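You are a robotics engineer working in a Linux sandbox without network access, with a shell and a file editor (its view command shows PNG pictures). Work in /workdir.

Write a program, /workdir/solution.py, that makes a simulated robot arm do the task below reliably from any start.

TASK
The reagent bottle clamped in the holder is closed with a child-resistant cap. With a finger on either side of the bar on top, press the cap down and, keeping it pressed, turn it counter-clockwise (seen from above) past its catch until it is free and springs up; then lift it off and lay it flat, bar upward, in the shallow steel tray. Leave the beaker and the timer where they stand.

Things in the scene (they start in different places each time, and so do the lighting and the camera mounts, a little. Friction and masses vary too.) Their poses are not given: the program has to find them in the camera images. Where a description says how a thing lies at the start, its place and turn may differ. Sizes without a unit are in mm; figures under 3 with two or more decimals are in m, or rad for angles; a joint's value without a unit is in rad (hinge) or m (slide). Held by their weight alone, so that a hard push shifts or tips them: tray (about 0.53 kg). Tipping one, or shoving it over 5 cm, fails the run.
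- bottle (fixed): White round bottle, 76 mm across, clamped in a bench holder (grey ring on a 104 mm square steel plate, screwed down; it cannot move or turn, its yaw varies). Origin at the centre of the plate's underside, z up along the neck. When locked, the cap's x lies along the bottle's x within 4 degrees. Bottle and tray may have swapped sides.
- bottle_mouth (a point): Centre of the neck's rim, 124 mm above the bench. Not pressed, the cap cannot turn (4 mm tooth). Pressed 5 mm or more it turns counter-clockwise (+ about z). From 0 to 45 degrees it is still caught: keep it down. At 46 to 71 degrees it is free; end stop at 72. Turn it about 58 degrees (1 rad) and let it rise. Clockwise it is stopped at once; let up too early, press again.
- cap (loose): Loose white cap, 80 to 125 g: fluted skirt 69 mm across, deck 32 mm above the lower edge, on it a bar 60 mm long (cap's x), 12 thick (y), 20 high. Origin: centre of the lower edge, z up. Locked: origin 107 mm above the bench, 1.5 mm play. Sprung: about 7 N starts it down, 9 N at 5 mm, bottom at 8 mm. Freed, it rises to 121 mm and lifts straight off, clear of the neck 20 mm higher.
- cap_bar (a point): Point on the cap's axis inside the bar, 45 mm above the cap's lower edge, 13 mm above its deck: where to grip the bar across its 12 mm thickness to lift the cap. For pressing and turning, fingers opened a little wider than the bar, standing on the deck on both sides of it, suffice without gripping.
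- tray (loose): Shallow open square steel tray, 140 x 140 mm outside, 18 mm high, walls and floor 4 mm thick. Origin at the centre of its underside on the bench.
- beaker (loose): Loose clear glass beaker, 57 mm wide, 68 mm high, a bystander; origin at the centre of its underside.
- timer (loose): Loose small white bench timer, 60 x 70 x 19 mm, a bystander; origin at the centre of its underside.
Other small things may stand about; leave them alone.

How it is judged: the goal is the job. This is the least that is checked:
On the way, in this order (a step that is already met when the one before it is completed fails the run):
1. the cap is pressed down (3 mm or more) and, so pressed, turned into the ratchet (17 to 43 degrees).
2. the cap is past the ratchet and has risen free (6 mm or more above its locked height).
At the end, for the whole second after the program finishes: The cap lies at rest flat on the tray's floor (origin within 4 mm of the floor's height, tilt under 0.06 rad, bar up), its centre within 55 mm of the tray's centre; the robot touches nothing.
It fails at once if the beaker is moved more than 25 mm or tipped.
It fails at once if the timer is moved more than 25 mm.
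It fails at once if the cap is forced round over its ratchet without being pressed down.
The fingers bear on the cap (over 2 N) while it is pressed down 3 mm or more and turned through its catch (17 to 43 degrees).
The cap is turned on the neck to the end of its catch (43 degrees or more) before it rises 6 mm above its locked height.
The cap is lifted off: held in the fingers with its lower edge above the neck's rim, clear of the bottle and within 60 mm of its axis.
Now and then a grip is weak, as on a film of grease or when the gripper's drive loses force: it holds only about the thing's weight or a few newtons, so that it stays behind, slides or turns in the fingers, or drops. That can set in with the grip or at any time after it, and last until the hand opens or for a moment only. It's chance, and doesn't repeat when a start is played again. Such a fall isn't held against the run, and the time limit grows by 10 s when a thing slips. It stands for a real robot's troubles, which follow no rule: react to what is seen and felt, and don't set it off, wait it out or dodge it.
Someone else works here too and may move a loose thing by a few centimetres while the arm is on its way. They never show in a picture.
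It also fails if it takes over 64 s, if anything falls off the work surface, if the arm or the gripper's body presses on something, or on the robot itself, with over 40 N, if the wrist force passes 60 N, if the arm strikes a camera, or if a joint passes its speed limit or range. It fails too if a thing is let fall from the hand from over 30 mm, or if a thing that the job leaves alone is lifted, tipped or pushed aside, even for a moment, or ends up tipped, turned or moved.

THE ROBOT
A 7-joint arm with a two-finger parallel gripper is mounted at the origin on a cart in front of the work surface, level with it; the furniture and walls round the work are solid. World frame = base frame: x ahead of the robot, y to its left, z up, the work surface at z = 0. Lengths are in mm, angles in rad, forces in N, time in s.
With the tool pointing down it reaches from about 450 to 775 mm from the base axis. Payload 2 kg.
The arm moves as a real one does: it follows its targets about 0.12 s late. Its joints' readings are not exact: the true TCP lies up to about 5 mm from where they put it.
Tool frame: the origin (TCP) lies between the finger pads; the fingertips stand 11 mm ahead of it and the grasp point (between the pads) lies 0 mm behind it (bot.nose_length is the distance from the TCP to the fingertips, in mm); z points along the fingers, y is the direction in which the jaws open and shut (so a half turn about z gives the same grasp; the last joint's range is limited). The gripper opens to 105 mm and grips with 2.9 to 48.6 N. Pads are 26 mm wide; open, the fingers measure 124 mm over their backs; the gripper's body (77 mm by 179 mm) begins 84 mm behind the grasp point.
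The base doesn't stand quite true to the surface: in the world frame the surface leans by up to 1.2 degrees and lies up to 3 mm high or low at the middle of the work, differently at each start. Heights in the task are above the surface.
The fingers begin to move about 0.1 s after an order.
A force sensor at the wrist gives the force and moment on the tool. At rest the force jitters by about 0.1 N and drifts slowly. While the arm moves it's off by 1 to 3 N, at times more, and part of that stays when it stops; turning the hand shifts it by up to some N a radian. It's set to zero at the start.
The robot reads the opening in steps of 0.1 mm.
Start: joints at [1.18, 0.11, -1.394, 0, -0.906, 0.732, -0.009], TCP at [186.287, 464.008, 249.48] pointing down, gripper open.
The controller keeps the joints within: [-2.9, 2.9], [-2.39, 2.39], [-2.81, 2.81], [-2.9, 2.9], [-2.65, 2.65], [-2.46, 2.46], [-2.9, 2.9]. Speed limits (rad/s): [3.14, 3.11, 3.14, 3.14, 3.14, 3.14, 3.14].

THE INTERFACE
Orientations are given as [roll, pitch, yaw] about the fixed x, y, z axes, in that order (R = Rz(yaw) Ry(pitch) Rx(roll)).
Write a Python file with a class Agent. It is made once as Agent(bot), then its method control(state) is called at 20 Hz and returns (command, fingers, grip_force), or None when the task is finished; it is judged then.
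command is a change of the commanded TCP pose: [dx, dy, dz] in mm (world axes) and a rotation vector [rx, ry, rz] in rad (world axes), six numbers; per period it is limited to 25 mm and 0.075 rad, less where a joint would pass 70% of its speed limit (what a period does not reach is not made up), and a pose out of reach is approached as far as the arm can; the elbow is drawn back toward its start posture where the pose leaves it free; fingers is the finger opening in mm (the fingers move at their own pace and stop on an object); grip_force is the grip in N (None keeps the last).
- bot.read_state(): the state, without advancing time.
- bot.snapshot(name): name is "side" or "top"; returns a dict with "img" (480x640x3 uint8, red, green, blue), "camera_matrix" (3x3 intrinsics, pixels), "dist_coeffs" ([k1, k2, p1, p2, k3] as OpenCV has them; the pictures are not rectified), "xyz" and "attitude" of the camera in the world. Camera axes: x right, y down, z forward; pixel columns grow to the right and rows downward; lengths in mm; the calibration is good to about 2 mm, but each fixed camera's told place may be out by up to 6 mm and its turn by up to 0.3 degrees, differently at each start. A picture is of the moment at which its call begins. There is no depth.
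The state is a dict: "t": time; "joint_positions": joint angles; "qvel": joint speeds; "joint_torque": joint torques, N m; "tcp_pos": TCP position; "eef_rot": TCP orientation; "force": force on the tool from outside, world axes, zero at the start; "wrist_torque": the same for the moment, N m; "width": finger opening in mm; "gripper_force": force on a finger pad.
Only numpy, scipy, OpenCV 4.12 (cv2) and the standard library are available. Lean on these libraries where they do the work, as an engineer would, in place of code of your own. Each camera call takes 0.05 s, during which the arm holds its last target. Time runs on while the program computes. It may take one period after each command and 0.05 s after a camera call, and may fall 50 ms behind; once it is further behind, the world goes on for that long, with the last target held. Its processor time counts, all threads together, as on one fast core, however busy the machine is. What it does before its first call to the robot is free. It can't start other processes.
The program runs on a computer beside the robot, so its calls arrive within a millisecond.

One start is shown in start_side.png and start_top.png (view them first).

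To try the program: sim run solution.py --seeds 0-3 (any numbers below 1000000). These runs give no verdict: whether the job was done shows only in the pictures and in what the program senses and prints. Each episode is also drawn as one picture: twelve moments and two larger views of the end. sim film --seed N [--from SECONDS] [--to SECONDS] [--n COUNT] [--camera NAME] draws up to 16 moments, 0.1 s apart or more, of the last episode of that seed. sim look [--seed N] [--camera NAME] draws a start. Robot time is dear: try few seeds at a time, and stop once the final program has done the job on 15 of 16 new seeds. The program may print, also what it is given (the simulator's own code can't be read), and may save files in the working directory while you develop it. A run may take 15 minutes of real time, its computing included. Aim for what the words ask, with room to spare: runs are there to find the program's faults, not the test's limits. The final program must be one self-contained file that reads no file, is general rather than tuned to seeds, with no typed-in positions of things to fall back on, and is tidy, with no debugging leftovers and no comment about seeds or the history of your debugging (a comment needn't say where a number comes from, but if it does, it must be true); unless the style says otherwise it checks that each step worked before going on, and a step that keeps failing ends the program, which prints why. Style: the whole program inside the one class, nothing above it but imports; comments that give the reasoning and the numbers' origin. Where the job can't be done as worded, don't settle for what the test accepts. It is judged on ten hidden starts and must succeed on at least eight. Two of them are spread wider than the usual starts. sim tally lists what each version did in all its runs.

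View /workdir/start_side.png

View /workdir/start_top.png

```bash
cd /workdir; ls -la; sim --help; sim run --help; sim look --help; sim film --help; nproc; python3 -V
```

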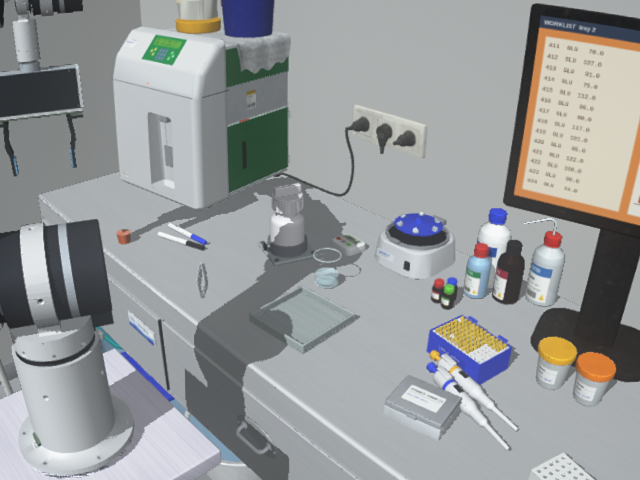

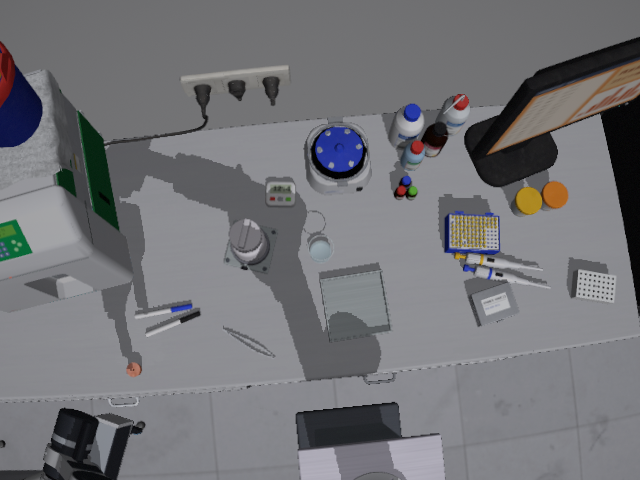

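```text
total 692
drwxr-xr-x  3 agent agent   4096 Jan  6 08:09 .
drwxr-xr-x 23 root  root    4096 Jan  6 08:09 ..
drwxr-xr-x  2 agent agent   4096 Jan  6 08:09 pics
-rw-r--r--  1 agent agent 377682 Jan  1  1970 start_side.png
-rw-r--r--  1 agent agent 311970 Jan  1  1970 start_top.png
usage: sim [-h] {run,look,film,tally} ...

positional arguments:
  {run,look,film,tally}

options:
  -h, --help            show this help message and exit
usage: sim run [-h] [--seeds SEEDS] [--film] program

positional arguments:
  program

options:
  -h, --help     show this help message and exit
  --seeds SEEDS
  --film
usage: sim look [-h] [--seed SEED] [--camera CAMERA]

options:
  -h, --help       show this help message and exit
  --seed SEED
  --camera CAMERA
usage: sim film [-h] [--seed SEED] [--from START] [--to STOP] [--n N]
                [--camera CAMERA]

options:
  -h, --help       show this help message and exit
  --seed SEED
  --from START
  --to STOP
  --n N
  --camera CAMERA
4
Python 3.13.15
```

```bash
cd /workdir; mkdir -p data; cat > cap.py <<'E'
import numpy as np, pickle, os, glob
class Agent:
    def __init__(s,bot):
        s.bot=bot
    def control(s,st):
        d={n:s.bot.snapshot(n) for n in('side','top')}
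        d['st']=st
        k=len(glob.glob('/workdir/data/s*.pkl'))
        import hashlib
        h=hashlib.md5(d['top']['img'].tobytes()).hexdigest()[:6]
        pickle.dump(d,open(f'/workdir/data/s_{h}.pkl','wb'))
        print(h)
        for n in('side','top'): print(n,{k:np.round(v,3).tolist() for k,v in d[n].items() if k!='img'})
        print(st, [a for a in dir(s.bot) if a[0]!='_'])
        return None
E
time sim run cap.py --seeds 0-3; ls pics data
```

```text
seed 0: ran (1.4 s)
  peaks (forces smoothed over 0.04 s; joint_speed as a share of its limit): {'wrist_N': 0.01, 'joint_speed': 0.0}
  printed:
    7d1eed
    side {'camera_matrix': [[638.981, 0.0, 325.829], [0.0, 638.981, 230.354], [0.0, 0.0, 1.0]], 'dist_coeffs': [-0.169, 0.0, 0.0, 0.0, 0.0], 'xyz': [-220.582, -736.717, 690.386], 'attitude': [-2.024, 0.03, -0.806]}
    top {'camera_matrix': [[629.877, 0.0, 309.657], [0.0, 629.877, 231.928], [0.0, 0.0, 1.0]], 'dist_coeffs': [-0.23, 0.0, 0.0, 0.0, 0.0], 'xyz': [370.482, 110.186, 1402.387], 'attitude': [-2.937, 0.01, -1.575]}
    {'t': 0.0, 'joint_positions': array([ 1.18007666e+00,  1.10663425e-01, -1.39450782e+00,  8.87750899e-05,
           -9.06095885e-01,  7.31628767e-01, -8.85153226e-03]), 'qvel': array([-2.66278142e-03, -1.11576755e-03, -2.14289736e-03, -4.49549846e-05,
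            8.97627347e-04,  3.95038713e-03,  3.37300131e-04]), 'joint_torque': array([-8.42210075e-02, -2.14918253e+01,  2.04985450e+01, -5.70373867e-01,
            1.41770904e+00,  1.87448318e-02,  1.35677308e-02]), 'tcp_pos': array([186.17886219, 463.80882487, 248.89474178]), 'eef_rot': array([ 3.14149254e+00, -1.30241099e-03, -1.95265851e+00]), 'force': array([0., 0., 0.]), 'wrist_torque': array([-0.00210303, -0.00136032, -0.00316329]), 'gripper_force': 0.0, 'width': 105.125} ['IKError', 'nose_length', 'read_state', 'snapshot']
seed 1: ran (1.4 s)
  peaks (forces smoothed over 0.04 s; joint_speed as a share of its limit): {'wrist_N': 0.02, 'joint_speed': 0.0}
  printed:
    4a1492
    side {'camera_matrix': [[638.981, 0.0, 325.829], [0.0, 638.981, 230.354], [0.0, 0.0, 1.0]], 'dist_coeffs': [-0.169, 0.0, 0.0, 0.0, 0.0], 'xyz': [-191.187, -723.193, 734.401], 'attitude': [-2.078, 0.02, -0.799]}
    top {'camera_matrix': [[629.877, 0.0, 309.657], [0.0, 629.877, 231.928], [0.0, 0.0, 1.0]], 'dist_coeffs': [-0.23, 0.0, 0.0, 0.0, 0.0], 'xyz': [392.908, 116.635, 1398.955], 'attitude': [-2.977, -0.005, -1.59]}
    {'t': 0.0, 'joint_positions': array([ 1.18011727e+00,  1.10673365e-01, -1.39455117e+00,  6.30245294e-05,
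           -9.06095812e-01,  7.31719829e-01, -8.91339513e-03]), 'qvel': array([-0.00226142,  0.00011082,  0.00256873,  0.00241384,  0.00225651,
            0.001937  ,  0.00139251]), 'joint_torque': array([-3.65026935e-01, -2.09805295e+01,  2.05486579e+01, -5.90033346e-01,
            1.49219051e+00, -8.91586705e-03,  1.34753933e-02]), 'tcp_pos': array([186.15244342, 463.77062901, 248.87005137]), 'eef_rot': array([ 3.14151686e+00, -1.44690425e-03, -1.95255776e+00]), 'force': array([0., 0., 0.]), 'wrist_torque': array([ 0.00312156, -0.00714199,  0.00211303]), 'gripper_force': 0.0, 'width': 105.125} ['IKError', 'nose_length', 'read_state', 'snapshot']
seed 2: ran (1.4 s)
  peaks (forces smoothed over 0.04 s; joint_speed as a share of its limit): {'wrist_N': 0.02, 'joint_speed': 0.0}
  printed:
    3d9e93
    side {'camera_matrix': [[638.981, 0.0, 325.829], [0.0, 638.981, 230.354], [0.0, 0.0, 1.0]], 'dist_coeffs': [-0.169, 0.0, 0.0, 0.0, 0.0], 'xyz': [-200.649, -738.856, 699.86], 'attitude': [-2.015, 0.026, -0.785]}
    top {'camera_matrix': [[629.877, 0.0, 309.657], [0.0, 629.877, 231.928], [0.0, 0.0, 1.0]], 'dist_coeffs': [-0.23, 0.0, 0.0, 0.0, 0.0], 'xyz': [351.037, 87.834, 1422.199], 'attitude': [-2.939, 0.023, -1.6]}
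    {'t': 0.0, 'joint_positions': array([ 1.18014728e+00,  1.10696812e-01, -1.39453403e+00,  8.46173252e-05,
           -9.06119516e-01,  7.31734873e-01, -8.89237745e-03]), 'qvel': array([ 0.00170156,  0.00085089,  0.00137579, -0.00192677,  0.00067459,
           -0.00025611,  0.00050797]), 'joint_torque': array([-1.25714076e-02, -2.16019920e+01,  1.75604684e+01, -5.61446948e-01,
            1.40745826e+00,  2.73339161e-02, -2.27680386e-03]), 'tcp_pos': array([186.12728966, 463.77185519, 248.8642896 ]), 'eef_rot': array([ 3.14149495e+00, -1.49176924e-03, -1.95254732e+00]), 'force': array([0., 0., 0.]), 'wrist_torque': array([ 0.00078616,  0.00410142, -0.00223379]), 'gripper_force': 0.0, 'width': 105.125} ['IKError', 'nose_length', 'read_state', 'snapshot']
seed 3: ran (1.4 s)
  peaks (forces smoothed over 0.04 s; joint_speed as a share of its limit): {'wrist_N': 0.1, 'joint_speed': 0.0}
  printed:
    eb2a73
    side {'camera_matrix': [[638.981, 0.0, 325.829], [0.0, 638.981, 230.354], [0.0, 0.0, 1.0]], 'dist_coeffs': [-0.169, 0.0, 0.0, 0.0, 0.0], 'xyz': [-235.086, -735.525, 687.548], 'attitude': [-2.024, -0.039, -0.775]}
    top {'camera_matrix': [[629.877, 0.0, 309.657], [0.0, 629.877, 231.928], [0.0, 0.0, 1.0]], 'dist_coeffs': [-0.23, 0.0, 0.0, 0.0, 0.0], 'xyz': [343.202, 99.007, 1411.055], 'attitude': [-2.934, 0.011, -1.583]}
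    {'t': 0.0, 'joint_positions': array([ 1.18010399e+00,  1.10685266e-01, -1.39456476e+00,  7.17012451e-05,
           -9.06044391e-01,  7.31693790e-01, -8.88226683e-03]), 'qvel': array([ 2.75002917e-04,  1.46189435e-03, -9.35656868e-04, -9.32982433e-04,
            1.41382311e-03, -5.34384433e-04,  4.10704106e-05]), 'joint_torque': array([ 3.85873472e-01, -3.11966665e+01,  1.75688266e+01, -5.08781728e-01,
            1.41159929e+00,  3.12755764e-02,  1.61139926e-02]), 'tcp_pos': array([186.16428985, 463.79117276, 248.86163491]), 'eef_rot': array([ 3.14150871e+00, -1.39486372e-03, -1.95260160e+00]), 'force': array([0., 0., 0.]), 'wrist_torque': array([-0.00207754, -0.00288815, -0.00441648]), 'gripper_force': 0.0, 'width': 105.125} ['IKError', 'nose_length', 'read_state', 'snapshot']
4 run
data:
s_3d9e93.pkl
s_4a1492.pkl
s_7d1eed.pkl
s_eb2a73.pkl

pics:

real	0m7.316s
user	0m0.044s
sys	0m0.012s
```

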